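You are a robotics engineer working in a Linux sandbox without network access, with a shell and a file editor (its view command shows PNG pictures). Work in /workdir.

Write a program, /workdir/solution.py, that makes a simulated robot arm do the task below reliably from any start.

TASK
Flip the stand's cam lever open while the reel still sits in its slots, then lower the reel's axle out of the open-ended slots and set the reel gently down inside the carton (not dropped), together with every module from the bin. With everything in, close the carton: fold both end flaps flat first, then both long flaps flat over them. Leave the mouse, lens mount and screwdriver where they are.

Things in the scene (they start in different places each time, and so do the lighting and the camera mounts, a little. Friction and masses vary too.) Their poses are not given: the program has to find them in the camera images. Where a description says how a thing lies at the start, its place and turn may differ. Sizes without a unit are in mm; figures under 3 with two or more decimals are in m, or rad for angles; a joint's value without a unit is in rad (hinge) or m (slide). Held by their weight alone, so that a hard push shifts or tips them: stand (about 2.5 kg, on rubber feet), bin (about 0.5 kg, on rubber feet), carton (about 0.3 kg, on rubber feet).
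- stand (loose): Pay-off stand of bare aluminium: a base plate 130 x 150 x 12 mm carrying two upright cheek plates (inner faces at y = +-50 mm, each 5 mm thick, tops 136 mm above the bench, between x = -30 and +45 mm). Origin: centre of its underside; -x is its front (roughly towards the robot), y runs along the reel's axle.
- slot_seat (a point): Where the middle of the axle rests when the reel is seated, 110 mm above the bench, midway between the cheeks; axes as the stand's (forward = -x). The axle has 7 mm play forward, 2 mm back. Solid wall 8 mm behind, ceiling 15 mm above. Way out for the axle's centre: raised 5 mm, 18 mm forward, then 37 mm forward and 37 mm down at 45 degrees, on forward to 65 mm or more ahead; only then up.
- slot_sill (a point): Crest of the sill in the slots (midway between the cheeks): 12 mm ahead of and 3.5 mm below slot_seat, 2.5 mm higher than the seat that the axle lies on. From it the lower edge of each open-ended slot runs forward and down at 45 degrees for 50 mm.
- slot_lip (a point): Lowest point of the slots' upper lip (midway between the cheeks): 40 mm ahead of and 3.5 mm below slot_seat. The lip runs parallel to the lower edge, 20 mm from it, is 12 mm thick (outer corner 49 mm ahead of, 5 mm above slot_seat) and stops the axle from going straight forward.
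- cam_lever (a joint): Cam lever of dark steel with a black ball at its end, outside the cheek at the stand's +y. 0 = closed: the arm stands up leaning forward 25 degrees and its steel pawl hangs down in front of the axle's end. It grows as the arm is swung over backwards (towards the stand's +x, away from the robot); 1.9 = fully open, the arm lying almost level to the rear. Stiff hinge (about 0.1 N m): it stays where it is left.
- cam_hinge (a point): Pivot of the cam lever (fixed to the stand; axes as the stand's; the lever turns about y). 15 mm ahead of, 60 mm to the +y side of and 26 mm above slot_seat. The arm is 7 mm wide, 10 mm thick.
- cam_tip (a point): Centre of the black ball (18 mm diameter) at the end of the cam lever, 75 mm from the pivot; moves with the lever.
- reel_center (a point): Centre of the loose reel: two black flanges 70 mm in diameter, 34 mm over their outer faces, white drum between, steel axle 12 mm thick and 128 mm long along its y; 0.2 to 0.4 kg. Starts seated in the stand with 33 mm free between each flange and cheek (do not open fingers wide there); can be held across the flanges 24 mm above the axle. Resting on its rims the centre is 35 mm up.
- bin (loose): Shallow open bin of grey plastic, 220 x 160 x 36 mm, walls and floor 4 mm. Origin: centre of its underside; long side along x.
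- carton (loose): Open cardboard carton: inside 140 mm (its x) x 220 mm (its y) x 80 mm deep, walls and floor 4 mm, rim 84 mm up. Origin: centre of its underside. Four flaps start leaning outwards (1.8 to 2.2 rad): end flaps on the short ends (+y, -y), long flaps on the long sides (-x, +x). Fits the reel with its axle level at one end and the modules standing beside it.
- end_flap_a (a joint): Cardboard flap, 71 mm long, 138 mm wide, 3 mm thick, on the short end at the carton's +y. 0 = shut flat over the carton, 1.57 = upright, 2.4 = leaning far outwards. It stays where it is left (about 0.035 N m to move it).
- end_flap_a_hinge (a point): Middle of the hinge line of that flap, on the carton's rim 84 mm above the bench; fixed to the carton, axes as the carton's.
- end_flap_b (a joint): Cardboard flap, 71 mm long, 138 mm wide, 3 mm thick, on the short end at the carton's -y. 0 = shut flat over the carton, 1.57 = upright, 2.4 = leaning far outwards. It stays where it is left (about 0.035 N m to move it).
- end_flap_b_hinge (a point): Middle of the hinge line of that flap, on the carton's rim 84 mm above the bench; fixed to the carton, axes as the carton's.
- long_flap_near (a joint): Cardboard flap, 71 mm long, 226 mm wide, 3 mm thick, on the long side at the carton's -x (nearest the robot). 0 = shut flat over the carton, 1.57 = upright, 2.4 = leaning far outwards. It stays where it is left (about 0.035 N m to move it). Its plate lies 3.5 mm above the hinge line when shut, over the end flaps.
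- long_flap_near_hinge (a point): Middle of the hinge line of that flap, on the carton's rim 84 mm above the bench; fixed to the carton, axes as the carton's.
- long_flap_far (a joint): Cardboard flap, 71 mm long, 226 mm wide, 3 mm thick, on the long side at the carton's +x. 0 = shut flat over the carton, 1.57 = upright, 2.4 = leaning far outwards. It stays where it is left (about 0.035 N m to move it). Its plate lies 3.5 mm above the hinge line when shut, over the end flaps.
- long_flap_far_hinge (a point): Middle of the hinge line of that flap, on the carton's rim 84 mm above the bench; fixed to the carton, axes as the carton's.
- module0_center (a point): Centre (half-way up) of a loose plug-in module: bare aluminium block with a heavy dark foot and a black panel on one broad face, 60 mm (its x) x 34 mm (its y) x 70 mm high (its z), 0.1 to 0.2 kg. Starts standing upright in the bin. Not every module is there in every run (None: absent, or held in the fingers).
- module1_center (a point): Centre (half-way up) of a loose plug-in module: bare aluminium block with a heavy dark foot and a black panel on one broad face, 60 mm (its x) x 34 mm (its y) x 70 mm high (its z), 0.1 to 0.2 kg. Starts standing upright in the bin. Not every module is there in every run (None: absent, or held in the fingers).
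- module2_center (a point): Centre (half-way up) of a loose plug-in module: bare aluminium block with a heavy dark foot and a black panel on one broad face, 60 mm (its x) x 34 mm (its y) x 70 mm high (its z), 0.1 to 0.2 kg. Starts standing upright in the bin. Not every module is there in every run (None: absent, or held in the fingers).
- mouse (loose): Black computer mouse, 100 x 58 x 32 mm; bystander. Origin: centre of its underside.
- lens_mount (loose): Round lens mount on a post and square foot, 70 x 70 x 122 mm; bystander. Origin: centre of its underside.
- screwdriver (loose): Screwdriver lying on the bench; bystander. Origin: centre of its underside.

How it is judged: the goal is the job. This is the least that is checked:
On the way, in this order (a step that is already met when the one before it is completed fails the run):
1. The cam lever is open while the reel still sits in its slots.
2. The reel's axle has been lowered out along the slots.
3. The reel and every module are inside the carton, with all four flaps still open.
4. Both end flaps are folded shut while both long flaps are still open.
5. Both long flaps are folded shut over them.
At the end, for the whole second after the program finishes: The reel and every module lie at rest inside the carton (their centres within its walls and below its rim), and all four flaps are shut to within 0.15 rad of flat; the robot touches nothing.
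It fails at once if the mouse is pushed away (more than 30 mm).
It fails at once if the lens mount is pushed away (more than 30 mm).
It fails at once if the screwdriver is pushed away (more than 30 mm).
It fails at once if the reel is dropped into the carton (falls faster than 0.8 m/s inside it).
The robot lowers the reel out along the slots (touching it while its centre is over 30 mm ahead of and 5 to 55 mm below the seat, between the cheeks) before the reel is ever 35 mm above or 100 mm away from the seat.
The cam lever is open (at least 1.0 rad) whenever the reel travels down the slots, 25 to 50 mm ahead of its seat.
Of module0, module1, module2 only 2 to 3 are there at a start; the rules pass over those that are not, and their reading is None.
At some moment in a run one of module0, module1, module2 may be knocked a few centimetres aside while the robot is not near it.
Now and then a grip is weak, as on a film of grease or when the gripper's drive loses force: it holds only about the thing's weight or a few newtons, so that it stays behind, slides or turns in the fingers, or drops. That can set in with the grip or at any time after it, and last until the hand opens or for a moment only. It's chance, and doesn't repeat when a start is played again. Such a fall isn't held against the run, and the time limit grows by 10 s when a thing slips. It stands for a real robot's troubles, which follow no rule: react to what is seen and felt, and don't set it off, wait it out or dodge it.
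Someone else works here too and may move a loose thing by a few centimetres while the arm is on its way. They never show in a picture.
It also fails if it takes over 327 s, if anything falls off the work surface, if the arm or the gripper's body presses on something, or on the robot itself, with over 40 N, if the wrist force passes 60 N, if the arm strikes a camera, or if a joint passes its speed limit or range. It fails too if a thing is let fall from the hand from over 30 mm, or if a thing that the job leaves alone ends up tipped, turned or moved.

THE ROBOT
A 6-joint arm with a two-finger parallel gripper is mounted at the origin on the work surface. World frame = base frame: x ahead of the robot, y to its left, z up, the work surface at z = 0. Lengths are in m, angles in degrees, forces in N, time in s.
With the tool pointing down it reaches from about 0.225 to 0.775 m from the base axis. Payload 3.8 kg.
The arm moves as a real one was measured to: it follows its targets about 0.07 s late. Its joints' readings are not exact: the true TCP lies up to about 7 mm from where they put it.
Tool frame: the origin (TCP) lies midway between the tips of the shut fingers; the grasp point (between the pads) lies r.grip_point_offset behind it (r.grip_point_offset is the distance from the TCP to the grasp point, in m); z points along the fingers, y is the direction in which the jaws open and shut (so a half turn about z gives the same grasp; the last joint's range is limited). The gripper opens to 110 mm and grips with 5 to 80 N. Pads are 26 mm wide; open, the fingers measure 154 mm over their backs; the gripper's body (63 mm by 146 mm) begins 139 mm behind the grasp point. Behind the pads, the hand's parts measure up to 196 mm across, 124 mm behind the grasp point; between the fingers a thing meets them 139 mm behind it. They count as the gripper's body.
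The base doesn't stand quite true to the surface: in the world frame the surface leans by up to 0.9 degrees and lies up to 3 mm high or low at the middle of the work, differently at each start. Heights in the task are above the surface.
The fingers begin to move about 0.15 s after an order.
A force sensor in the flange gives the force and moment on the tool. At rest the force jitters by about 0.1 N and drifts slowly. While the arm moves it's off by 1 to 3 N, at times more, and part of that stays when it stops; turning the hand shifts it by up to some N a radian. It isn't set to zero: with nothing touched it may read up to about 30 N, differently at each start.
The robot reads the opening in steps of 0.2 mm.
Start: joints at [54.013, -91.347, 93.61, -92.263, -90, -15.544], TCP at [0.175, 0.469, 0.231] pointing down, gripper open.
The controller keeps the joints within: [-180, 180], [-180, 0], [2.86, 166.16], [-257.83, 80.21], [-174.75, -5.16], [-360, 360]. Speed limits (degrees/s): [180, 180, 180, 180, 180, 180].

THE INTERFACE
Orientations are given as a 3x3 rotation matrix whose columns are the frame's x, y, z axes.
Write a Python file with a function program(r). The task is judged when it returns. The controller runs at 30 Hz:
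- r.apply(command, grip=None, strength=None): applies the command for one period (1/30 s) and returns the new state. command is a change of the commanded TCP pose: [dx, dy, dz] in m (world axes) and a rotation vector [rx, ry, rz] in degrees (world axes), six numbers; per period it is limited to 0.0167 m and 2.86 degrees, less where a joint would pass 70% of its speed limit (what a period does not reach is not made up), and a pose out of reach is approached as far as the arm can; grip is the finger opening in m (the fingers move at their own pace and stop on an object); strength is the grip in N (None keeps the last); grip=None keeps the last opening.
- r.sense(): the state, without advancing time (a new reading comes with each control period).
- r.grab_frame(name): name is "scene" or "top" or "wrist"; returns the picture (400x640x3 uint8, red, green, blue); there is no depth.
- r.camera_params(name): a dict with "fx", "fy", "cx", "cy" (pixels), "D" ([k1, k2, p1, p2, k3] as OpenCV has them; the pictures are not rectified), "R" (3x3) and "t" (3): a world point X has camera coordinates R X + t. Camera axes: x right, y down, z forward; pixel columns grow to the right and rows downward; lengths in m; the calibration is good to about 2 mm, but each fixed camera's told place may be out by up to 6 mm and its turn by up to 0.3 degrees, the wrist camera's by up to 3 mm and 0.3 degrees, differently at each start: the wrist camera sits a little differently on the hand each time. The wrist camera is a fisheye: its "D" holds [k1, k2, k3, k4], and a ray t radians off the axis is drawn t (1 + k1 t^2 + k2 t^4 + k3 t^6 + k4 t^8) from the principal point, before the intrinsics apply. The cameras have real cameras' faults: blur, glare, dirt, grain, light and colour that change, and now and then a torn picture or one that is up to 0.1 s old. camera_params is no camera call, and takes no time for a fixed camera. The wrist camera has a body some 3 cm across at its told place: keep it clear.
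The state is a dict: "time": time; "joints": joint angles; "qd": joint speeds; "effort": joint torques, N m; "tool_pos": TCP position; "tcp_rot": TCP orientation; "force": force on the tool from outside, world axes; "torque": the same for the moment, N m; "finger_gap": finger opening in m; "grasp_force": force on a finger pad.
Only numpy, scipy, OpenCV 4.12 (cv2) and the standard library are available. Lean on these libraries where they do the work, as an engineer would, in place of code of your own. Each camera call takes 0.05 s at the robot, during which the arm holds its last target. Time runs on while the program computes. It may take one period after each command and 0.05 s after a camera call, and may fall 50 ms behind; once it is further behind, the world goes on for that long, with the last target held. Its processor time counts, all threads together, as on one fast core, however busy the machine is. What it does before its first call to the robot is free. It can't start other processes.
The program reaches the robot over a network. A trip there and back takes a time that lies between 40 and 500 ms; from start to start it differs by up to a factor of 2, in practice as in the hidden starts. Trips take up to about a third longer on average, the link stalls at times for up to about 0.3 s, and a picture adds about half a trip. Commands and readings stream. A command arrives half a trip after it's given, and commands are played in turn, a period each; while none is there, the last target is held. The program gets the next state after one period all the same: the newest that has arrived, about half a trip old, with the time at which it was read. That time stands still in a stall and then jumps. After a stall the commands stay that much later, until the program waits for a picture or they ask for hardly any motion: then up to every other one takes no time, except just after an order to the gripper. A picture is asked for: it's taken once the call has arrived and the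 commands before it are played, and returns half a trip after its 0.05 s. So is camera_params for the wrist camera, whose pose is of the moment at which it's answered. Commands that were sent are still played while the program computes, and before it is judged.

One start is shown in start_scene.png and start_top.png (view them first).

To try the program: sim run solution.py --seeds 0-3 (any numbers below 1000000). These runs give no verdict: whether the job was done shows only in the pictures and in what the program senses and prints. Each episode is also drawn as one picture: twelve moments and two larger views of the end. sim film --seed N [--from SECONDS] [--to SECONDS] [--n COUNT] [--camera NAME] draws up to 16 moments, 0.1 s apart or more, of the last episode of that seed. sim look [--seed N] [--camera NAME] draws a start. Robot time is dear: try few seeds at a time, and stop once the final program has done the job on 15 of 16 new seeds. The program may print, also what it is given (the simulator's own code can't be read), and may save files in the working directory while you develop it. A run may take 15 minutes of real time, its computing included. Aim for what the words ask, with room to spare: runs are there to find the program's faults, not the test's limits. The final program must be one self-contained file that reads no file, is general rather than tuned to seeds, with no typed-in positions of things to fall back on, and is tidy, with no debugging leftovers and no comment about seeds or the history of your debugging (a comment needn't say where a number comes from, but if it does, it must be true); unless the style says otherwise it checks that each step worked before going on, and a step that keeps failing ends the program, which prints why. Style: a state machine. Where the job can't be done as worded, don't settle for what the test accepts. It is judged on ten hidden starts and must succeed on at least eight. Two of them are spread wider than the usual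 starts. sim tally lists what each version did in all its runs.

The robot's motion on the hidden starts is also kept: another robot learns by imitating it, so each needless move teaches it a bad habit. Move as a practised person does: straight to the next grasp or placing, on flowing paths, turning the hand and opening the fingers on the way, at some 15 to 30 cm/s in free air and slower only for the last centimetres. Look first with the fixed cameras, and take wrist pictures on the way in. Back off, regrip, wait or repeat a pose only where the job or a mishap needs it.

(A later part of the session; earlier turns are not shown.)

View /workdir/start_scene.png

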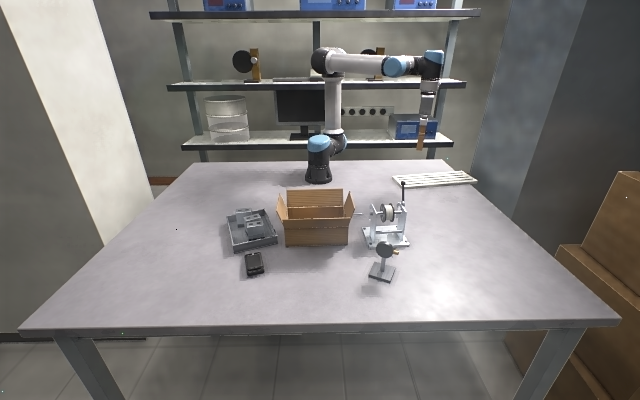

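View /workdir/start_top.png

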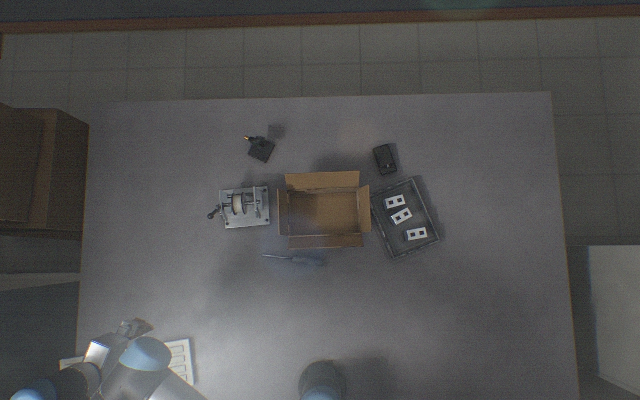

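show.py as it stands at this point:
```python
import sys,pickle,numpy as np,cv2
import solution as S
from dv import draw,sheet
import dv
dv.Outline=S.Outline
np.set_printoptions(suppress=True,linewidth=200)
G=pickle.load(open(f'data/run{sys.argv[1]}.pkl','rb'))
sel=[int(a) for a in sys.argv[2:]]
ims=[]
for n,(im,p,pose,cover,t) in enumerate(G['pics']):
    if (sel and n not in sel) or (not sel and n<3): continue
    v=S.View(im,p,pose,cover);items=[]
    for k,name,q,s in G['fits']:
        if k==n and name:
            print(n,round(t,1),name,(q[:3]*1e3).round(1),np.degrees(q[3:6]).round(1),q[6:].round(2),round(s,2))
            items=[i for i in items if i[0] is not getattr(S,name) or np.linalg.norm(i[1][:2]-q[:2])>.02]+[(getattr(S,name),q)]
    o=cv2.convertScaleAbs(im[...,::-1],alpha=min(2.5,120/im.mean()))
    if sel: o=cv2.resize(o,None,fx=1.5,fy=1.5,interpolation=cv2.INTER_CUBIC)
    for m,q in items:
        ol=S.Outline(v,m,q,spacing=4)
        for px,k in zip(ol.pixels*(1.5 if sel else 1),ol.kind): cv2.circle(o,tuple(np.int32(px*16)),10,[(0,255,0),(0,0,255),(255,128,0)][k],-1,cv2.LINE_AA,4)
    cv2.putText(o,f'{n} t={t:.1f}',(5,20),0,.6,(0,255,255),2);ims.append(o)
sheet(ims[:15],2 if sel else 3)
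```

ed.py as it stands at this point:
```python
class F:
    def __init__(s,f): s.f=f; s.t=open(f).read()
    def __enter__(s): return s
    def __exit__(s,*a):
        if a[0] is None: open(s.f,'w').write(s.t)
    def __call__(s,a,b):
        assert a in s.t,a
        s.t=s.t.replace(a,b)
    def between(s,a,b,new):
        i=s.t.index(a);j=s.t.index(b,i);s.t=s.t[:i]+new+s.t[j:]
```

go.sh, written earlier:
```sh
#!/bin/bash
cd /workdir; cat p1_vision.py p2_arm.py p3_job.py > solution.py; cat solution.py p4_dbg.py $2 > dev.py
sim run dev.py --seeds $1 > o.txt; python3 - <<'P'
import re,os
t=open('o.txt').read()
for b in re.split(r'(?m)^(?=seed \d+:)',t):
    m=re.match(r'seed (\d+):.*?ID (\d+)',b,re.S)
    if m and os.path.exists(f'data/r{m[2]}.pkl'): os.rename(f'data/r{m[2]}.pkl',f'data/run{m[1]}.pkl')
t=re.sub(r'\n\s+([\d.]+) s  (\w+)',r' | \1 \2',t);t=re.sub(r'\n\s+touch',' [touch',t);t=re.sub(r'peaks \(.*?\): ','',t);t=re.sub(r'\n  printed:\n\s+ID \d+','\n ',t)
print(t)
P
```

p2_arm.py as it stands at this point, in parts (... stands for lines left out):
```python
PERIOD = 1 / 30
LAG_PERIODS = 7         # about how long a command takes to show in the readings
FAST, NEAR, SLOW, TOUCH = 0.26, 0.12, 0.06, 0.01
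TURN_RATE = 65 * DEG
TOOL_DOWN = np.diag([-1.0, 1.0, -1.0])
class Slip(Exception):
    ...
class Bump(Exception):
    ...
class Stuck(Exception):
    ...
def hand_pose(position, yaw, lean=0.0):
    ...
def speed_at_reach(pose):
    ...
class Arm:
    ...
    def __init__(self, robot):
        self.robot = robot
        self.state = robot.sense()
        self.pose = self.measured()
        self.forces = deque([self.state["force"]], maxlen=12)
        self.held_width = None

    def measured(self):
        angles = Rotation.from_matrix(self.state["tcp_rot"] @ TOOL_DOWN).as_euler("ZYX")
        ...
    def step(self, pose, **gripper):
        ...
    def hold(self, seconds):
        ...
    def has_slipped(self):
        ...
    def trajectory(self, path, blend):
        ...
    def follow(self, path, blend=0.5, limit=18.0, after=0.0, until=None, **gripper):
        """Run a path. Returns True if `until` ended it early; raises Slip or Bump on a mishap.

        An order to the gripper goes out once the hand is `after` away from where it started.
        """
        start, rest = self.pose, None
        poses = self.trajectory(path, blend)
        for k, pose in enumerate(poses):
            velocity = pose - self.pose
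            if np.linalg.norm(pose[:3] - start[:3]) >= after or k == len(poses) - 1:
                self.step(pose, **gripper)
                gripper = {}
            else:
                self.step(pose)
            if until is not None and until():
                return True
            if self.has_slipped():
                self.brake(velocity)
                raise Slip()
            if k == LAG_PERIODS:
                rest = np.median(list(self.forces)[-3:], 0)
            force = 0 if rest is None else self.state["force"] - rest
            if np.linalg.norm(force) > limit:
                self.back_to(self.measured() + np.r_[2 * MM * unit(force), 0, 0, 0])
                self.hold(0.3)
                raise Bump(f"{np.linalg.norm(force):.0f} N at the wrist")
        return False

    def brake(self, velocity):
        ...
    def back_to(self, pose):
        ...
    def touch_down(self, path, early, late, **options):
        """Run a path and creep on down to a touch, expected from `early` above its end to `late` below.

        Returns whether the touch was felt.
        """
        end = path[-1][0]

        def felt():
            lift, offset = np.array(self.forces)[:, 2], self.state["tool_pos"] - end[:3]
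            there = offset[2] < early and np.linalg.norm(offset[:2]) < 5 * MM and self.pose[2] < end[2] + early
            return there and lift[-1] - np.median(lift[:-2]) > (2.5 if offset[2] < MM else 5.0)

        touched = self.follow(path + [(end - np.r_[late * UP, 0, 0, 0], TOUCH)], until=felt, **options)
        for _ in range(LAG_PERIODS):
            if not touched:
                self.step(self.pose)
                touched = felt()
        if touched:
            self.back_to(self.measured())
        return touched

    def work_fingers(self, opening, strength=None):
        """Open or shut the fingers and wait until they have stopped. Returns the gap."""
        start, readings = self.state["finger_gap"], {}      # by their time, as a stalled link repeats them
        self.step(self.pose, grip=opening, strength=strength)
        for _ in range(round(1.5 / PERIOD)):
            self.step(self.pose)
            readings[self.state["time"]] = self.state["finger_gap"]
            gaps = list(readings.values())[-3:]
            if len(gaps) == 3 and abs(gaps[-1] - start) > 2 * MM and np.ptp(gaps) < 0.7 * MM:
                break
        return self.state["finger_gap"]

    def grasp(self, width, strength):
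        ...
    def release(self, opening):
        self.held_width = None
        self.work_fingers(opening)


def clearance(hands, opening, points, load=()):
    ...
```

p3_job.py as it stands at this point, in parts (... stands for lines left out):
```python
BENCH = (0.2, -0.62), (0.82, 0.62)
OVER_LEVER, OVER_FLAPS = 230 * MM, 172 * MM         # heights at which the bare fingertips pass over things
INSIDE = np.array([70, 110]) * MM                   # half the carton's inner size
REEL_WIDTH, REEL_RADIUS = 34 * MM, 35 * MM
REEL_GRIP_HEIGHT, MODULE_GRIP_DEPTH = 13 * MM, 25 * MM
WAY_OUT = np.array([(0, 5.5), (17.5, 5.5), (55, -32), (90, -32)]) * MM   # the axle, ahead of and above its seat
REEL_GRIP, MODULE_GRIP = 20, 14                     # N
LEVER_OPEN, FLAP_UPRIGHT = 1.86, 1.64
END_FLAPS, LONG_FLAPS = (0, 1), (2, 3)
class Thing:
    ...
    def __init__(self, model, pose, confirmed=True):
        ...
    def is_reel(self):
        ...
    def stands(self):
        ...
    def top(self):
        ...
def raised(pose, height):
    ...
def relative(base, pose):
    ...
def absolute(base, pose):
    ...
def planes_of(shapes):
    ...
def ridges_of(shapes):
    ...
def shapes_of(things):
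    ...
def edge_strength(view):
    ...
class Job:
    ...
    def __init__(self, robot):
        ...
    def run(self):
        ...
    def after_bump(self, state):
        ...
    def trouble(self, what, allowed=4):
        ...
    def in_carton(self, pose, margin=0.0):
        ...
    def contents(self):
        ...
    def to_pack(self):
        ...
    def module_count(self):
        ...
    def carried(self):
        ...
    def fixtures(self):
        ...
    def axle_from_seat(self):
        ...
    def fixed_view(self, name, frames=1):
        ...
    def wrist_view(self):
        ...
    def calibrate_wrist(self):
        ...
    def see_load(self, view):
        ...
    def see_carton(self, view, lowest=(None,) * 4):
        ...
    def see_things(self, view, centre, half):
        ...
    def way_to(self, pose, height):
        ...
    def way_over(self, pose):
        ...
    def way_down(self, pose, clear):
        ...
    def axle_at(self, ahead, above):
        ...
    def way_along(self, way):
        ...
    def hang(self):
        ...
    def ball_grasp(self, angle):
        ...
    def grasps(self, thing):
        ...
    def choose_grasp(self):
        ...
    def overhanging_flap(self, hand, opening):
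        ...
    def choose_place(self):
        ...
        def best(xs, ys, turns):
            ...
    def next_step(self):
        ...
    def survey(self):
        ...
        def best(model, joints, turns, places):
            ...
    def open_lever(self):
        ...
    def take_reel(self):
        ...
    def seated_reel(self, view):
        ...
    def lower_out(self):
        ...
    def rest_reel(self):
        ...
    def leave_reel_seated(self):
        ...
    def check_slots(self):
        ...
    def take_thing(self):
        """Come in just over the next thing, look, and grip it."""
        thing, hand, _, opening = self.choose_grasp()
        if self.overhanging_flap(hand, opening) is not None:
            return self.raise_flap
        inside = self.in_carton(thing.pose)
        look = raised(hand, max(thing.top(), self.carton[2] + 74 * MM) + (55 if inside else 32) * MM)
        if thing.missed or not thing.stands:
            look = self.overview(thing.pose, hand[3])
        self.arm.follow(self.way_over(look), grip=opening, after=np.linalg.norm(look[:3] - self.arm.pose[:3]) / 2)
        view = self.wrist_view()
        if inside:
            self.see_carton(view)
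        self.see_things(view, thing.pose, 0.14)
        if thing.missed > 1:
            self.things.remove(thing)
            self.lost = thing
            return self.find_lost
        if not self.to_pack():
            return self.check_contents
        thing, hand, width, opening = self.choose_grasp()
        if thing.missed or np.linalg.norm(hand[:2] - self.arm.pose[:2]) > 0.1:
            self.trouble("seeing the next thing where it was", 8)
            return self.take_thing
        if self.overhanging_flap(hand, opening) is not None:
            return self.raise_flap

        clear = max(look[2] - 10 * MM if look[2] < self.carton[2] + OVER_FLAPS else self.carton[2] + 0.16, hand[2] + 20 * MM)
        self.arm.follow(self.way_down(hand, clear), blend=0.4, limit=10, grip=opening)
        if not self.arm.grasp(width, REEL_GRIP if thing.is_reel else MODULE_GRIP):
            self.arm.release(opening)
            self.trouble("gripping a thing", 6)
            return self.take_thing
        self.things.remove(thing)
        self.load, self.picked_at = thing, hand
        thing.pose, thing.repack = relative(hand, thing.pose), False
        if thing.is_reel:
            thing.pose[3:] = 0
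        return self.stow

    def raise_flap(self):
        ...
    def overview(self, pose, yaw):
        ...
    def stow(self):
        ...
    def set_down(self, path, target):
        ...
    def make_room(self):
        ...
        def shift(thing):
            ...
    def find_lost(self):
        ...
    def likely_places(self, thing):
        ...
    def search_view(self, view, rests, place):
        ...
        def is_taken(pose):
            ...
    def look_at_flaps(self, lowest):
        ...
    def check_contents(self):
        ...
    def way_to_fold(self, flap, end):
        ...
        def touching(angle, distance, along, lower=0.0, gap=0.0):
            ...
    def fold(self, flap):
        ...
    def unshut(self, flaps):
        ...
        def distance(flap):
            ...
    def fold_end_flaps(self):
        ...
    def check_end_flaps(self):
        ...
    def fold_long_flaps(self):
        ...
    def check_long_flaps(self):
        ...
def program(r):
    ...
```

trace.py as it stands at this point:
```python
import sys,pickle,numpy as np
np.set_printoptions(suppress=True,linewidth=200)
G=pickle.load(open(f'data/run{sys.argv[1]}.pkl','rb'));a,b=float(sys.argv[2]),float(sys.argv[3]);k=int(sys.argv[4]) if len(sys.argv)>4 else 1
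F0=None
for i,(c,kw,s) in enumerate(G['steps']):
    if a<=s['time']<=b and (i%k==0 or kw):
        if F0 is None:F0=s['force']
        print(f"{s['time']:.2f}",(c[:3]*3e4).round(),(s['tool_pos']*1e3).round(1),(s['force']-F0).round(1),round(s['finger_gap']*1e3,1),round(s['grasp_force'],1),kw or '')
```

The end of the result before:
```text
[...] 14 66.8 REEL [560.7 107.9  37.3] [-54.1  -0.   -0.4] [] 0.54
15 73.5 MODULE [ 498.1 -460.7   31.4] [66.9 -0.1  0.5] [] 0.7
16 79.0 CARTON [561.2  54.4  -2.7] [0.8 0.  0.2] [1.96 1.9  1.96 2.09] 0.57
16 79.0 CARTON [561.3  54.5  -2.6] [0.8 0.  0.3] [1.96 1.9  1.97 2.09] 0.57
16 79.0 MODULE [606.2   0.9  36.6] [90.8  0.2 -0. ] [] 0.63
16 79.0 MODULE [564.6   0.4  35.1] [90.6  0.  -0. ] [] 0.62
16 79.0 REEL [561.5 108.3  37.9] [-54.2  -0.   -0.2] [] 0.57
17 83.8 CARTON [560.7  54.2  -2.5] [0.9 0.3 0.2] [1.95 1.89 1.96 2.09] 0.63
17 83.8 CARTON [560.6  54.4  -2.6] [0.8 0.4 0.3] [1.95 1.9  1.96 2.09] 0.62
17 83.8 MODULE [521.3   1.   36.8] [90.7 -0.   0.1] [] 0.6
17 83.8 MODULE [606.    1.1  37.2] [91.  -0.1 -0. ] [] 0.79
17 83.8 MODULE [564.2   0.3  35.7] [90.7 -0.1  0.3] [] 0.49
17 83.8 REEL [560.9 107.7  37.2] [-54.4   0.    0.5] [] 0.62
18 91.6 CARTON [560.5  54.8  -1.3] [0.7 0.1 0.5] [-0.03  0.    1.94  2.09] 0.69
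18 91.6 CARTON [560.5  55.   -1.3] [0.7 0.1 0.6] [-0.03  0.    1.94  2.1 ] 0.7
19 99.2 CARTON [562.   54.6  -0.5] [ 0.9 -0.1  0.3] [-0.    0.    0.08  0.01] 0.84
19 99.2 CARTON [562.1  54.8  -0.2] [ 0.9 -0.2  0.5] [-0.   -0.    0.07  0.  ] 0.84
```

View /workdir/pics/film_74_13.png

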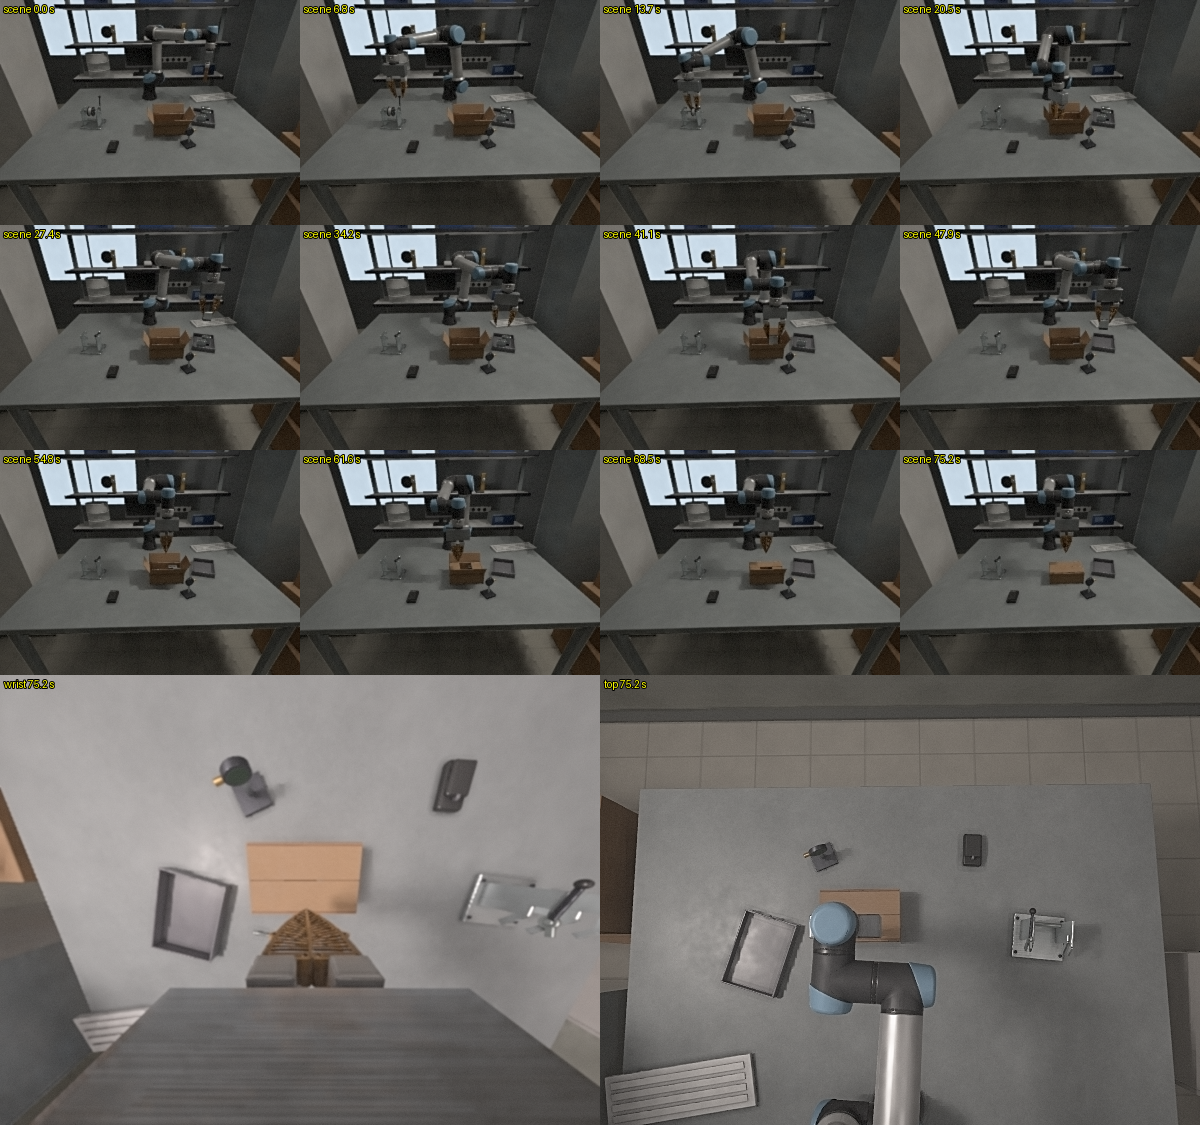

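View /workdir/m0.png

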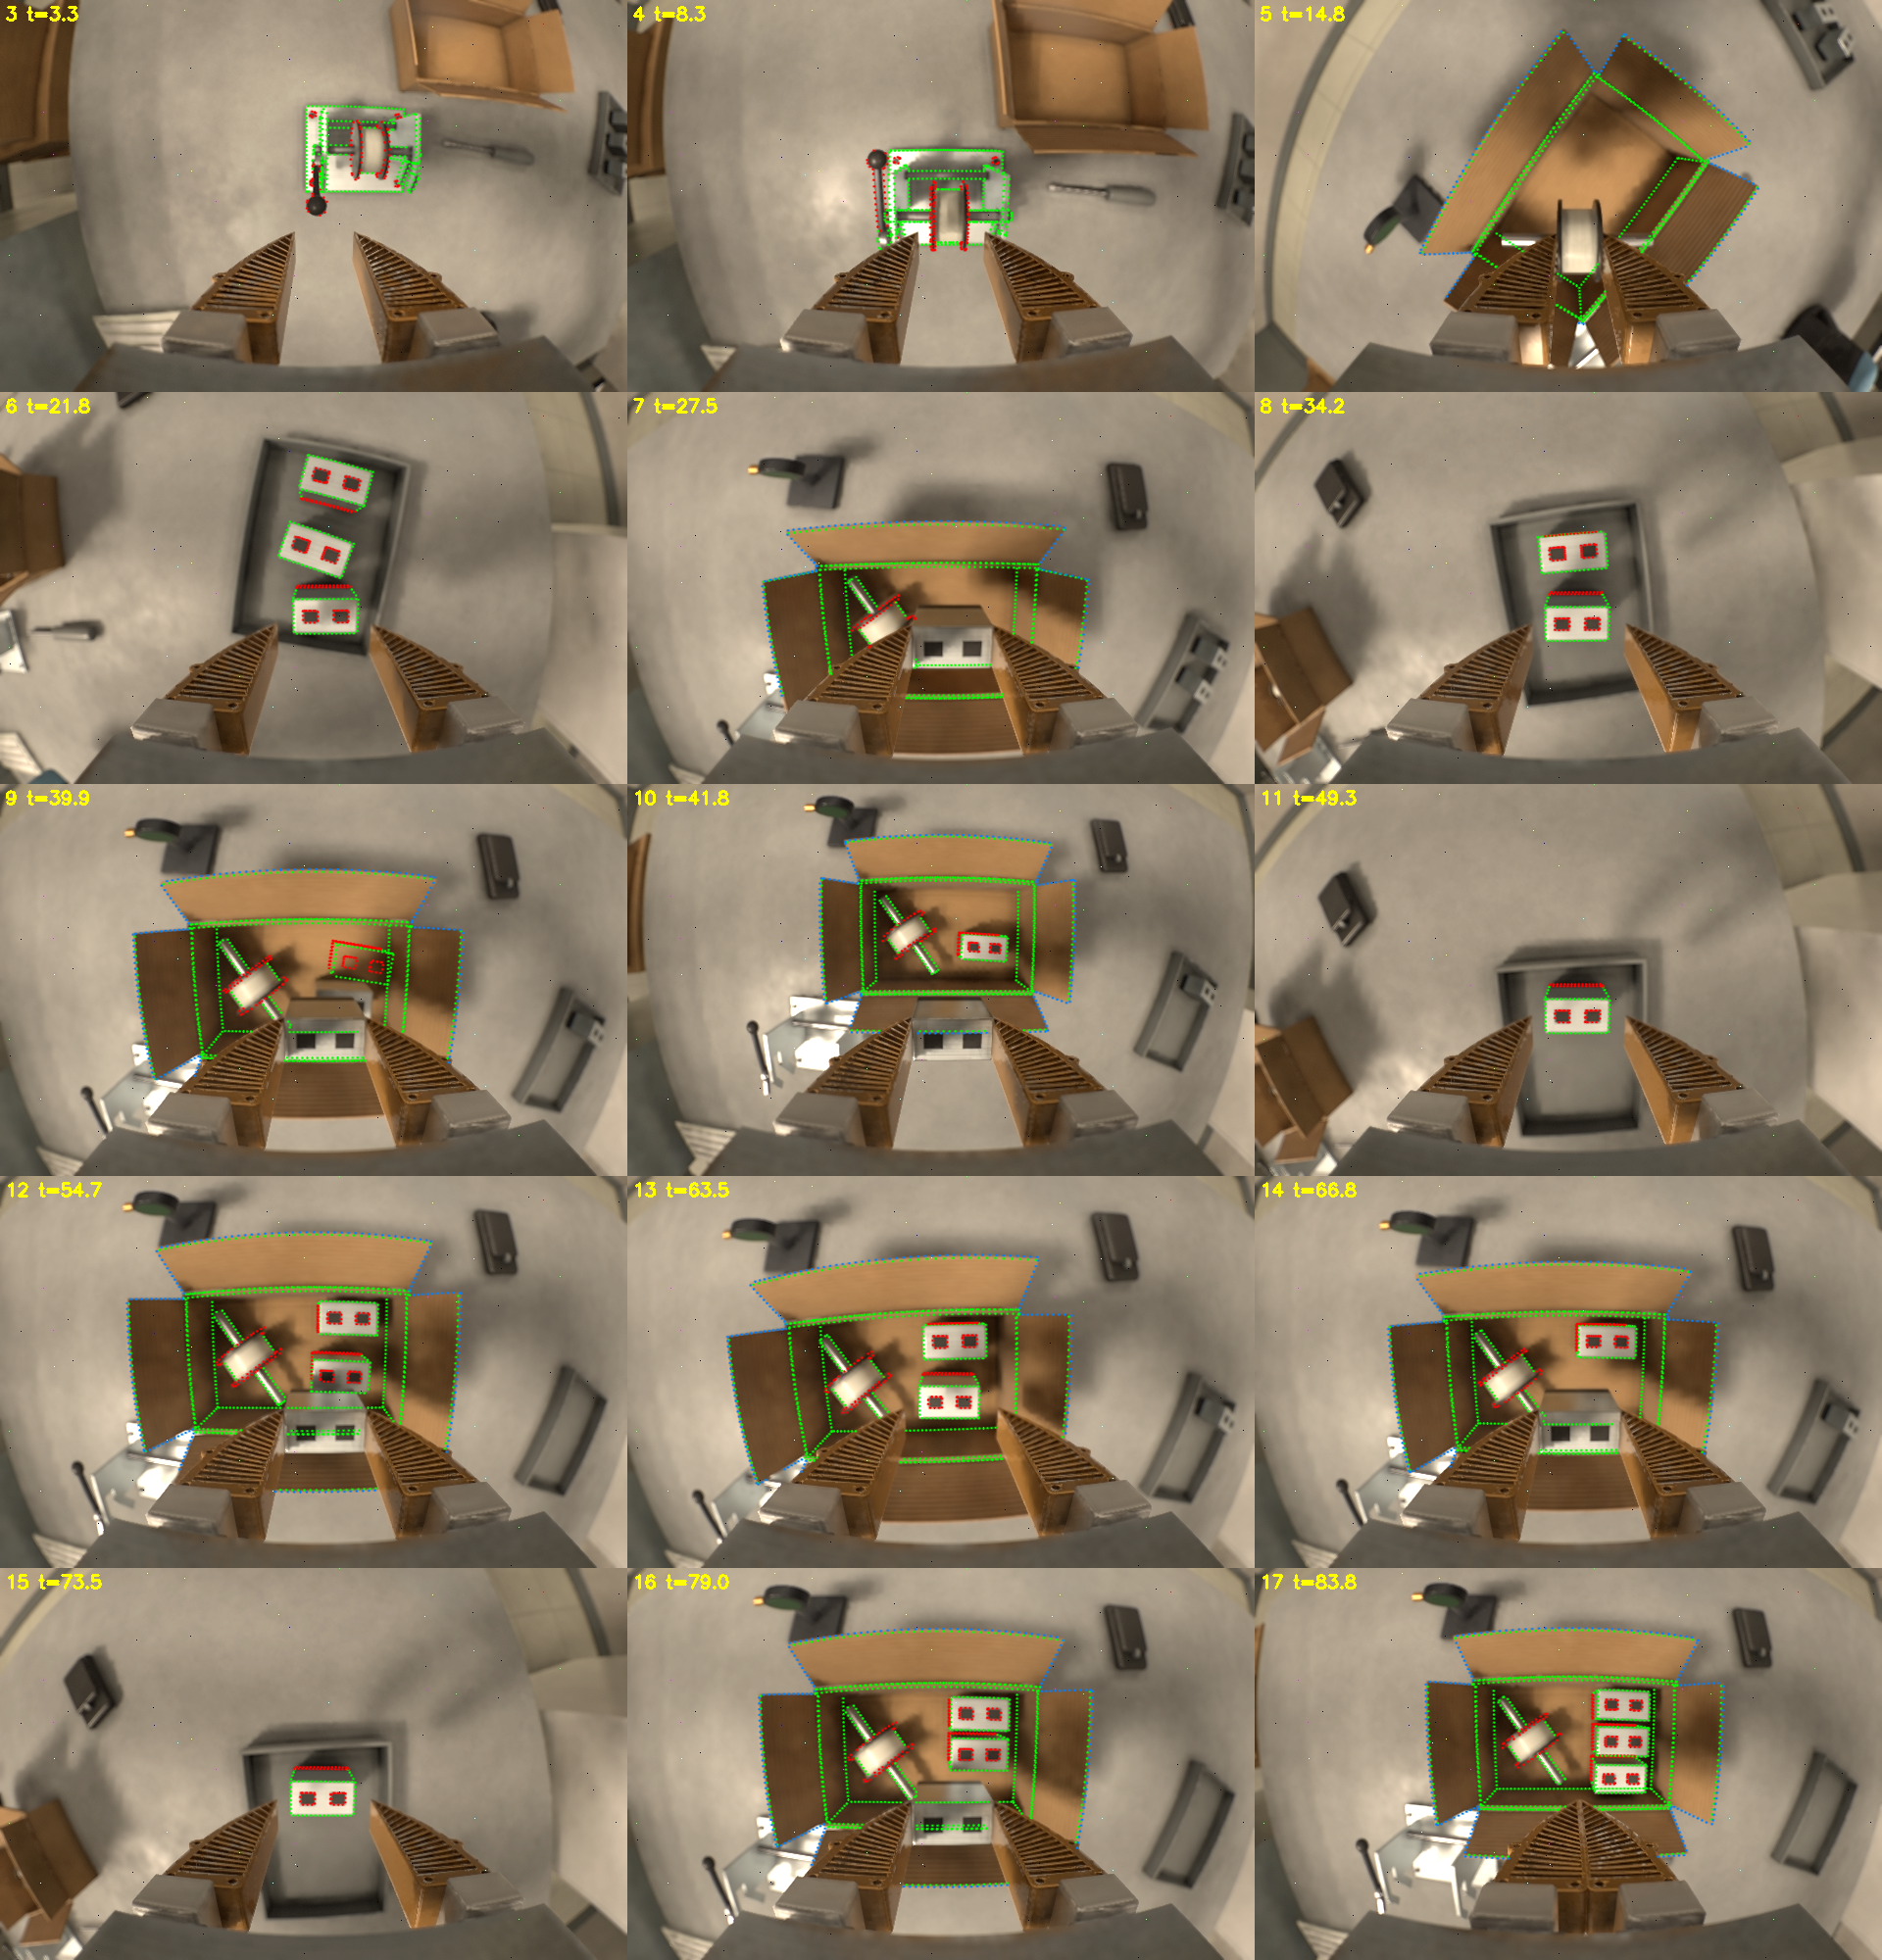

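```bash
cd /workdir && python3 trace.py 14 11.7 14.2 2; python3 show.py 12 6 7; python3 trace.py 12 27.6 36.2 6
```

View /workdir/m0.png

```text
11.75 [0. 0. 0.] [ 506.2 -291.6  117.6] [0. 0. 0.] 40.5 0.0 
11.82 [0. 0. 0.] [ 506.2 -291.7  117.7] [-0.  -0.2 -0.1] 32.6 20.0 
11.88 [0. 0. 0.] [ 506.1 -291.6  117.7] [-0.  -0.  -0.3] 32.6 20.0 
11.95 [-0. -0. 10.] [ 506.2 -291.6  117.7] [-0.  -0.1  0.3] 32.6 20.0 
12.02 [-0. -0. 27.] [ 506.1 -291.6  117.7] [-0.2 -0.2 -0.2] 32.6 20.0 
12.08 [-3. -1. 29.] [ 506.1 -291.6  117.9] [ 0.1 -0.5 -3.2] 32.6 20.0 
12.15 [-29.  -5.  15.] [ 505.9 -291.4  118.8] [-0.2  0.1 -4.1] 32.6 20.0 
12.22 [-57. -10.   1.] [ 505.8 -291.5  120.5] [ 0.3  0.1 -4.1] 32.6 20.0 
12.28 [-59. -10.  -0.] [ 505.  -291.7  122.1] [ 1.1  0.3 -3.4] 32.6 20.0 
12.35 [-59. -10.  -0.] [ 502.3 -292.1  122.7] [ 0.6  0.3 -3.7] 32.6 20.0 
12.42 [-53.  -9. -14.] [ 498.5 -292.7  122.8] [ 0.2 -0.  -4. ] 32.6 20.0 
12.48 [-43.  -7. -39.] [ 494.6 -293.4  122.7] [ 0.   0.1 -3.9] 32.6 20.0 
12.55 [-42.  -7. -43.] [ 490.8 -294.1  122.4] [ 0.7  0.  -4. ] 32.6 20.0 
12.62 [-42.  -7. -43.] [ 487.6 -294.7  120.8] [ 0.1 -0.1 -3. ] 32.6 20.0 
12.68 [-42.  -7. -43.] [ 484.7 -295.2  118.2] [ 0.6 -0.  -3.4] 32.6 20.0 
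12.75 [-42.  -7. -43.] [ 481.9 -295.6  115.3] [ 0.6  0.5 -3.7] 32.6 20.0 
12.82 [-42.  -7. -43.] [ 479.1 -296.   112.4] [ 0.4  0.2 -3.4] 32.6 20.0 
12.88 [-42.  -7. -43.] [ 476.3 -296.5  109.6] [ 0.6  0.6 -3.9] 32.6 20.0 
12.95 [-42.  -7. -43.] [ 473.5 -297.   106.7] [-0.3  0.3 -3.2] 32.6 20.0 
13.02 [-42.  -7. -43.] [ 470.8 -297.4  103.9] [-0.1  0.5 -4.1] 32.6 20.0 
13.08 [-42.  -7. -43.] [ 468.  -297.9  101. ] [ 0.2  0.5 -4.2] 32.6 20.0 
13.15 [-42.  -7. -43.] [ 465.2 -298.3   98.2] [ 0.2  0.6 -3.6] 32.6 20.0 
13.22 [-42.  -7. -43.] [ 462.4 -298.8   95.4] [ 0.2  0.4 -3.4] 32.6 20.0 
13.28 [-45.  -8. -34.] [ 459.7 -299.3   92.5] [-0.1 -0.  -3.3] 32.6 20.0 
13.35 [-55.  -9. -10.] [ 456.9 -299.7   89.7] [ 0.   0.2 -3.8] 32.6 20.0 
13.42 [-59. -10.  -0.] [ 454.  -300.2   87. ] [-0.2  0.1 -4.6] 32.6 20.0 
13.48 [-59. -10.  -0.] [ 450.6 -300.7   85.4] [ 0.2  0.1 -4.8] 32.6 20.0 
13.55 [-59. -10.  -0.] [ 446.9 -301.3   84.9] [ 0.4 -0.  -4.2] 32.6 20.0 
13.62 [-59. -10.  -0.] [ 443.  -302.1   85. ] [ 0.4 -0.2 -3.9] 32.6 20.0 
13.68 [-59. -10.  -0.] [ 439.1 -302.7   84.9] [ 0.5 -0.1 -3.9] 32.6 20.0 
13.75 [-59. -10.  -0.] [ 435.1 -303.4   85. ] [ 0.1 -0.4 -4. ] 32.6 20.0 
13.82 [-59. -10.  -0.] [ 431.2 -304.1   84.9] [ 0.4  0.2 -4.4] 32.6 20.0 
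13.88 [-40.  -7.  -0.] [ 427.2 -304.8   84.9] [ 0.1 -0.3 -3.8] 32.6 20.0 
13.95 [-6. -1. -0.] [ 423.3 -305.5   84.9] [ 0.2  0.1 -4.1] 32.6 20.0 
14.01 [0. 0. 0.] [ 420.2 -305.9   84.8] [-0.   0.1 -3.7] 32.6 20.0 
14.08 [0. 0. 2.] [ 418.2 -306.4   84.9] [ 0.   0.2 -4.1] 32.6 20.0 
14.15 [ 0.  0. 11.] [ 417.9 -306.4   84.9] [ 0.5  0.2 -3.9] 32.6 20.0 
6 23.8 MODULE [428.4 414.7  34. ] [117.5   0.    0.1] [] 0.66
6 23.8 MODULE [495.5 460.1  33.8] [97.7  0.   0.2] [] 0.66
6 23.8 MODULE [445.9 457.   34.3] [137.2   0.   -0. ] [] 0.93
7 25.9 MODULE [428.6 415.1  34.2] [118.    0.    0.1] [] 0.65
7 25.9 MODULE [496.1 460.6  34.2] [97.3 -0.  -0.1] [] 0.75
7 25.9 MODULE [446.4 457.4  34.6] [137.1   0.1   0.2] [] 0.6
27.73 [0. 0. 0.] [496.1 460.6  44.5] [0. 0. 0.] 58.9 14.8 
28.03 [ 0.  0. 11.] [496.1 460.6  44.5] [ 1.1 -2.8  0. ] 59.8 3.9 
28.23 [  0.   0. 141.] [496.  460.6  44.7] [ 1.1 -2.9 -0.4] 59.8 3.8 
28.43 [  0.   0. 254.] [495.7 460.4  54.7] [ 1.4 -2.7 -2.6] 58.9 14.0 
28.63 [  0.   0. 260.] [495.9 460.5  93.7] [ 1.  -3.  -3.1] 58.9 14.0 
28.83 [ 17. -49. 208.] [496.1 460.6 145.6] [ 1.6 -2.4 -1.5] 58.9 14.0 
29.03 [  76. -212.   35.] [496.8 459.1 196. ] [ 0.5 -1.9  0.6] 58.9 14.0 
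29.23 [  87. -245.    0.] [504.8 436.5 224. ] [ 0.  -1.1 -0.3] 58.9 14.0 
29.43 [  87. -245.    0.] [520.6 392.  226.5] [ 0.9 -2.4 -1.1] 58.9 14.0 
29.63 [  87. -245.    0.] [538.8 340.9 226.5] [ 1.2 -3.3 -1.9] 58.9 14.0 
29.82 [  87. -245.    0.] [555.5 294.  226.6] [ 0.9 -2.6 -0.6] 58.9 14.0 
30.03 [  87. -245.    0.] [573.8 243.  226.6] [ 1.9 -1.5 -2.1] 58.9 14.0 
30.23 [  87. -245.    0.] [591.2 194.  226.6] [ 1.1 -2.3 -2.3] 58.9 14.0 
30.43 [  82. -231.  -15.] [608.7 145.1 226.6] [ 0.7 -2.6 -1.4] 58.9 14.0 
30.63 [  29.  -81. -174.] [626.1  96.4 226.3] [ 0.9 -3.2 -1.3] 58.9 14.0 
30.83 [   0.   -0. -197.] [639.2  60.  212.8] [ 2.2 -2.6 -0.1] 58.9 14.0 
31.03 [  0.   0. -28.] [641.6  52.5 170.9] [ 1.7 -3.6 -1.6] 58.9 14.0 
31.23 [0. 0. 0.] [641.3  52.6 145.5] [ 1.9 -2.5 -2.1] 58.9 14.0 
32.23 [30. 36. -5.] [641.6  52.6 143.3] [ 1.3 -3.  -1. ] 58.9 14.0 
32.42 [ 94. 110. -36.] [642.5  53.6 143.2] [ 0.3 -3.7 -1. ] 58.9 14.0 
32.58 [   5.    5. -116.] [652.1  64.6 141.8] [ 0.7 -2.8 -1. ] 58.9 14.0 
32.83 [   0.    0. -120.] [665.8  81.3 132.4] [ 1.4 -2.9 -1.6] 58.9 14.0 
33.02 [  0.   0. -97.] [667.6  82.8 118.9] [ 0.8 -2.6 -0.7] 58.9 14.0 
33.06 [  0.   0. -87.] [667.6  82.8 114.9] [ 0.8 -3.1 -1. ] 58.9 14.0 {'strength': 6}
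33.23 [  0.   0. -58.] [667.5  82.8  94.8] [ 1.3 -2.9 -0.7] 58.9 14.0 
33.42 [  0.   0. -18.] [667.4  82.9  73.3] [ 1.1 -2.7 -0.7] 59.6 6.0 
33.62 [  0.   0. -10.] [667.5  82.9  60.4] [ 1.5 -2.3  0.2] 59.0 6.0 
33.83 [  0.   0. -10.] [667.5  82.9  54.3] [ 1.4 -2.4  0.8] 59.4 6.0 
34.02 [  0.   0. -10.] [667.6  82.9  52.3] [ 1.5 -2.4  1.1] 59.4 6.0 
34.23 [  0.   0. -10.] [667.6  82.8  50.3] [ 1.7 -2.4  1.1] 59.6 6.0 
34.42 [  0.   0. -10.] [667.6  82.8  48.3] [ 1.  -2.8  1. ] 59.6 6.0 
34.62 [  0.   0. -10.] [667.6  82.9  46.3] [ 1.4 -2.6  0.9] 59.6 6.0 
34.83 [  0.   0. -10.] [667.6  82.8  44.3] [ 1.7 -2.8  0.8] 59.6 6.0 
35.02 [  0.   0. -10.] [667.6  82.8  42.3] [ 1.3 -2.9  0.9] 59.6 6.0 
35.23 [  0.   0. -10.] [667.6  82.9  40.3] [ 1.2 -2.9  0.9] 59.6 6.0 
35.42 [ 1.  0. 56.] [667.9  82.8  39. ] [-2.7 -2.8 12.6] 59.8 6.0 
35.56 [0. 0. 0.] [668.1  82.8  38.1] [-1.5 -2.  13. ] 59.8 6.0 {'grip': 0.06686, 'strength': None}
35.62 [0. 0. 0.] [668.2  82.8  37.5] [-1.4 -2.3 12.9] 59.8 6.0 
35.83 [0. 0. 0.] [667.6  82.8  39.2] [ 1.6 -2.9 -0.9] 59.8 6.0 
36.02 [0. 0. 0.] [667.6  82.8  39.4] [ 1.5 -3.3 -0. ] 66.1 0.2
```

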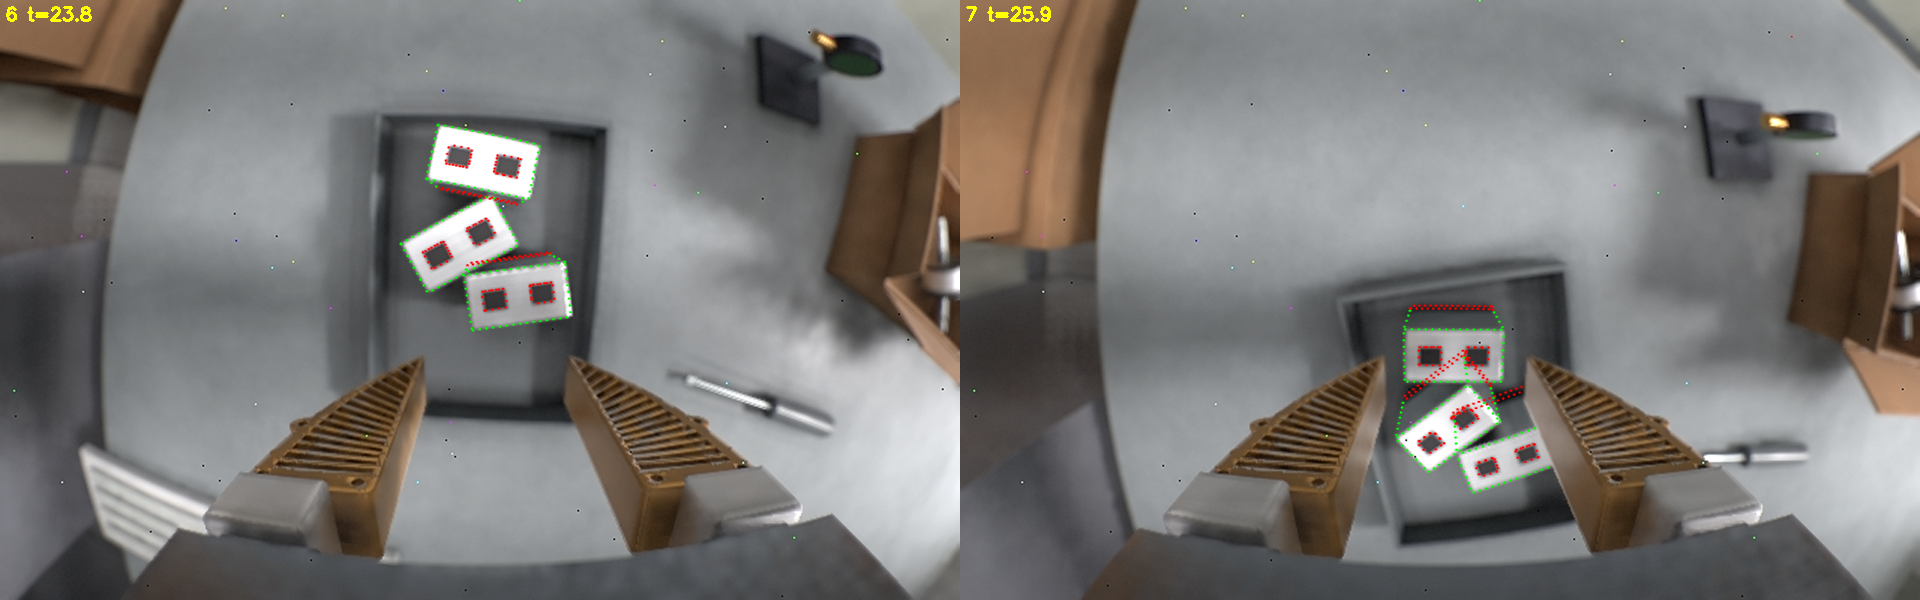

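```bash
cd /workdir && python3 - <<'P'
from ed import F
with F('p2_arm.py') as r:
    r('''        self.held_width = None

    def measured''','''        self.held_width = None
        self.touching = False       # the last path ended on a contact, which the readings may still show

    def measured''')
    r('''        start, rest = self.pose, None
''','''        start, rest, settled = self.pose, None, LAG_PERIODS * (3 if self.touching else 1)
        self.touching = False
''')
    r('if k == LAG_PERIODS:','if k == settled:')
    r('''                self.hold(0.3)
                raise Bump''','''                self.hold(0.4)
                raise Bump''')
    r.between('        touched = self.follow(path + [(end','    def work_fingers','''        def felt_in_time():
            """The creep waits for the readings when the link lags, which bounds the force of the touch."""
            for _ in range(4 * LAG_PERIODS):
                if felt():
                    return True
                if min(self.state["tool_pos"][2], end[2]) - self.pose[2] < 3.6 * MM:
                    break
                self.step(self.pose)
            return False

        touched = self.follow(path + [(end - np.r_[late * UP, 0, 0, 0], TOUCH)], until=felt_in_time, **options)
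        for _ in range(LAG_PERIODS):
            if not touched:
                self.step(self.pose)
                touched = felt()
        if touched:
            self.back_to(self.measured())
        self.touching = touched
        return touched

''')
with F('p3_job.py') as r:
    r('self.arm.pose[:2]) > 0.1:','self.arm.pose[:2]) > 0.16:')
P
./go.sh 20-23
cat > prof.py <<'P'
import pickle,sys,numpy as np,cv2
G=pickle.load(open(f'data/run{sys.argv[1]}.pkl','rb'));S=[s[2] for s in G['steps']]
t,i=np.unique([s['time'] for s in S],return_index=True);P=np.array([S[k]['tool_pos'] for k in i]);g=np.array([S[k]['finger_gap'] for k in i])
v=np.linalg.norm(np.diff(P,axis=0),axis=1)/np.diff(t);im=np.full((900,1800,3),255,np.uint8)
X=t/t[-1]*1790
cv2.polylines(im,[np.int32(np.c_[X[1:],300-v*900])],0,(0,0,255));cv2.polylines(im,[np.int32(np.c_[X,560-P[:,2]*1000])],0,(255,0,0));cv2.polylines(im,[np.int32(np.c_[X,560-g*1000])],0,(0,150,0))
for s in range(0,int(t[-1]),5): cv2.putText(im,str(s),(int(s/t[-1]*1790),315),0,.4,(0,0,0))
cv2.polylines(im,[np.int32(np.c_[500-P[:,1]*700,1050-P[:,0]*700])],0,(0,0,0));cv2.polylines(im,[np.int32(np.c_[1350-P[:,1]*900,890-P[:,2]*900])],0,(0,0,0))
cv2.imwrite('m1.png',im)
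P
python3 prof.py 21
```

View /workdir/m1.png

```text
seed 20: ran (58.44 s, 3.46 s of it while the program computed)
  {'wrist_N': 16.16, 'joint_speed': 0.4}; upsets: ['carton was moved 26 mm at 16.1 s']
  | 0.0 survey | 0.0 open_lever | 9.2 take_reel | 12.1 lower_out | 14.2 stow [ load -0.6 -1.5 0 s0.67 [ True dz -4.4 F 16.9 | 19.9 take_thing | 24.2 stow [ load -0.8 -1.6 0 s0.86 [ True dz -5.7 F 12.3 | 30.1 take_thing | 33.9 stow [ load -0.8 -1.1 0 s0.86 [ True dz -7.3 F 11.6 | 39.9 check_contents | 41.5 fold_end_flaps [ True dz -2.8 F 15.2 [ True dz -1.1 F 13.3 | 48.4 check_end_flaps | 49.8 fold_long_flaps [ True dz -2.7 F 15.4 [ True dz -2.8 F 15.6 | 55.4 check_long_flaps
    Done: the carton is packed and closed.
seed 21: ran (61.3 s, 3.94 s of it while the program computed)
  {'wrist_N': 14.92, 'joint_speed': 0.38}; upsets: ['module0 knocked at 39.1 s']
  | 0.0 survey | 0.0 open_lever | 8.1 take_reel | 10.9 lower_out | 13.1 stow [ load -0.7 -0.2 0 s0.64 [ True dz -5.1 F 15.7 | 18.8 take_thing | 24.0 stow [ load -0.4 2.5 1 s0.78 [ True dz -4.6 F 14.3 | 30.9 take_thing | 36.1 stow [ load -0.1 2.4 1 s0.64 [ True dz -3.6 F 9.5 | 42.9 check_contents | 44.6 fold_end_flaps [ True dz -1.1 F 11.8 [ True dz -1.3 F 12.4 | 51.2 check_end_flaps | 52.7 fold_long_flaps [ True dz -2.3 F 14.1 [ True dz -1.9 F 12.6 | 58.1 check_long_flaps
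    Done: the carton is packed and closed.
seed 22: ran (72.82 s, 4.29 s of it while the program computed)
  {'wrist_N': 15.05, 'joint_speed': 0.31}
  | 0.0 survey | 0.0 open_lever | 9.2 take_reel | 12.0 lower_out | 14.2 stow [ load -0.7 -0.7 0 s0.63 [ True dz -6.8 F 17.6 | 20.1 take_thing | 24.9 stow [ load -1.4 -2.9 2 s0.81 [ True dz -4.7 F 15.0 | 31.4 take_thing | 35.7 stow [ load -0.7 1.4 1 s0.83 [ True dz -7.0 F 13.8 | 42.1 take_thing | 46.4 stow [ load -1.8 -0.4 2 s0.69 [ True dz -21.7 F 11.6 | 54.4 check_contents | 56.1 fold_end_flaps [ True dz -1.1 F 8.4 [ True dz -0.9 F 8.2 | 62.4 check_end_flaps | 63.9 fold_long_flaps [ True dz -1.9 F 8.0 [ True dz -1.5 F 8.5 | 69.5 check_long_flaps
    Done: the carton is packed and closed.
seed 23: ran (68.08 s, 4.62 s of it while the program computed)
  {'wrist_N': 14.46, 'joint_speed': 0.42}; upsets: ['carton was moved 27 mm at 9.4 s', 'module2 knocked at 31.8 s']
  | 0.0 survey | 0.0 open_lever | 7.4 take_reel | 10.2 lower_out | 12.3 stow [ load -0.8 -1.4 0 s0.73 [ True dz -4.2 F 15.0 | 18.1 take_thing | 22.7 stow [ load 0.7 3.3 1 s0.85 [ True dz -3.1 F 14.1 | 28.7 take_thing | 32.9 stow [ load 0.5 3.9 1 s0.77 [ True dz -2.6 F 14.2 | 38.6 take_thing | 42.5 stow [ load -0.9 0.4 1 s0.80 [ True dz -5.3 F 14.0 | 48.6 check_contents | 50.3 fold_end_flaps [ True dz -4.1 F 12.2 [ True dz -3.0 F 11.8 | 57.1 check_end_flaps | 58.6 fold_long_flaps [ True dz -5.4 F 14.6 [ True dz -4.5 F 12.5 | 64.9 check_long_flaps
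    Done: the carton is packed and closed.
seed 20 drawn, picture: /workdir/pics/film_78_20.png
seed 21 drawn, picture: /workdir/pics/film_78_21.png
seed 22 drawn, picture: /workdir/pics/film_78_22.png
seed 23 drawn, picture: /workdir/pics/film_78_23.png
4 run
```

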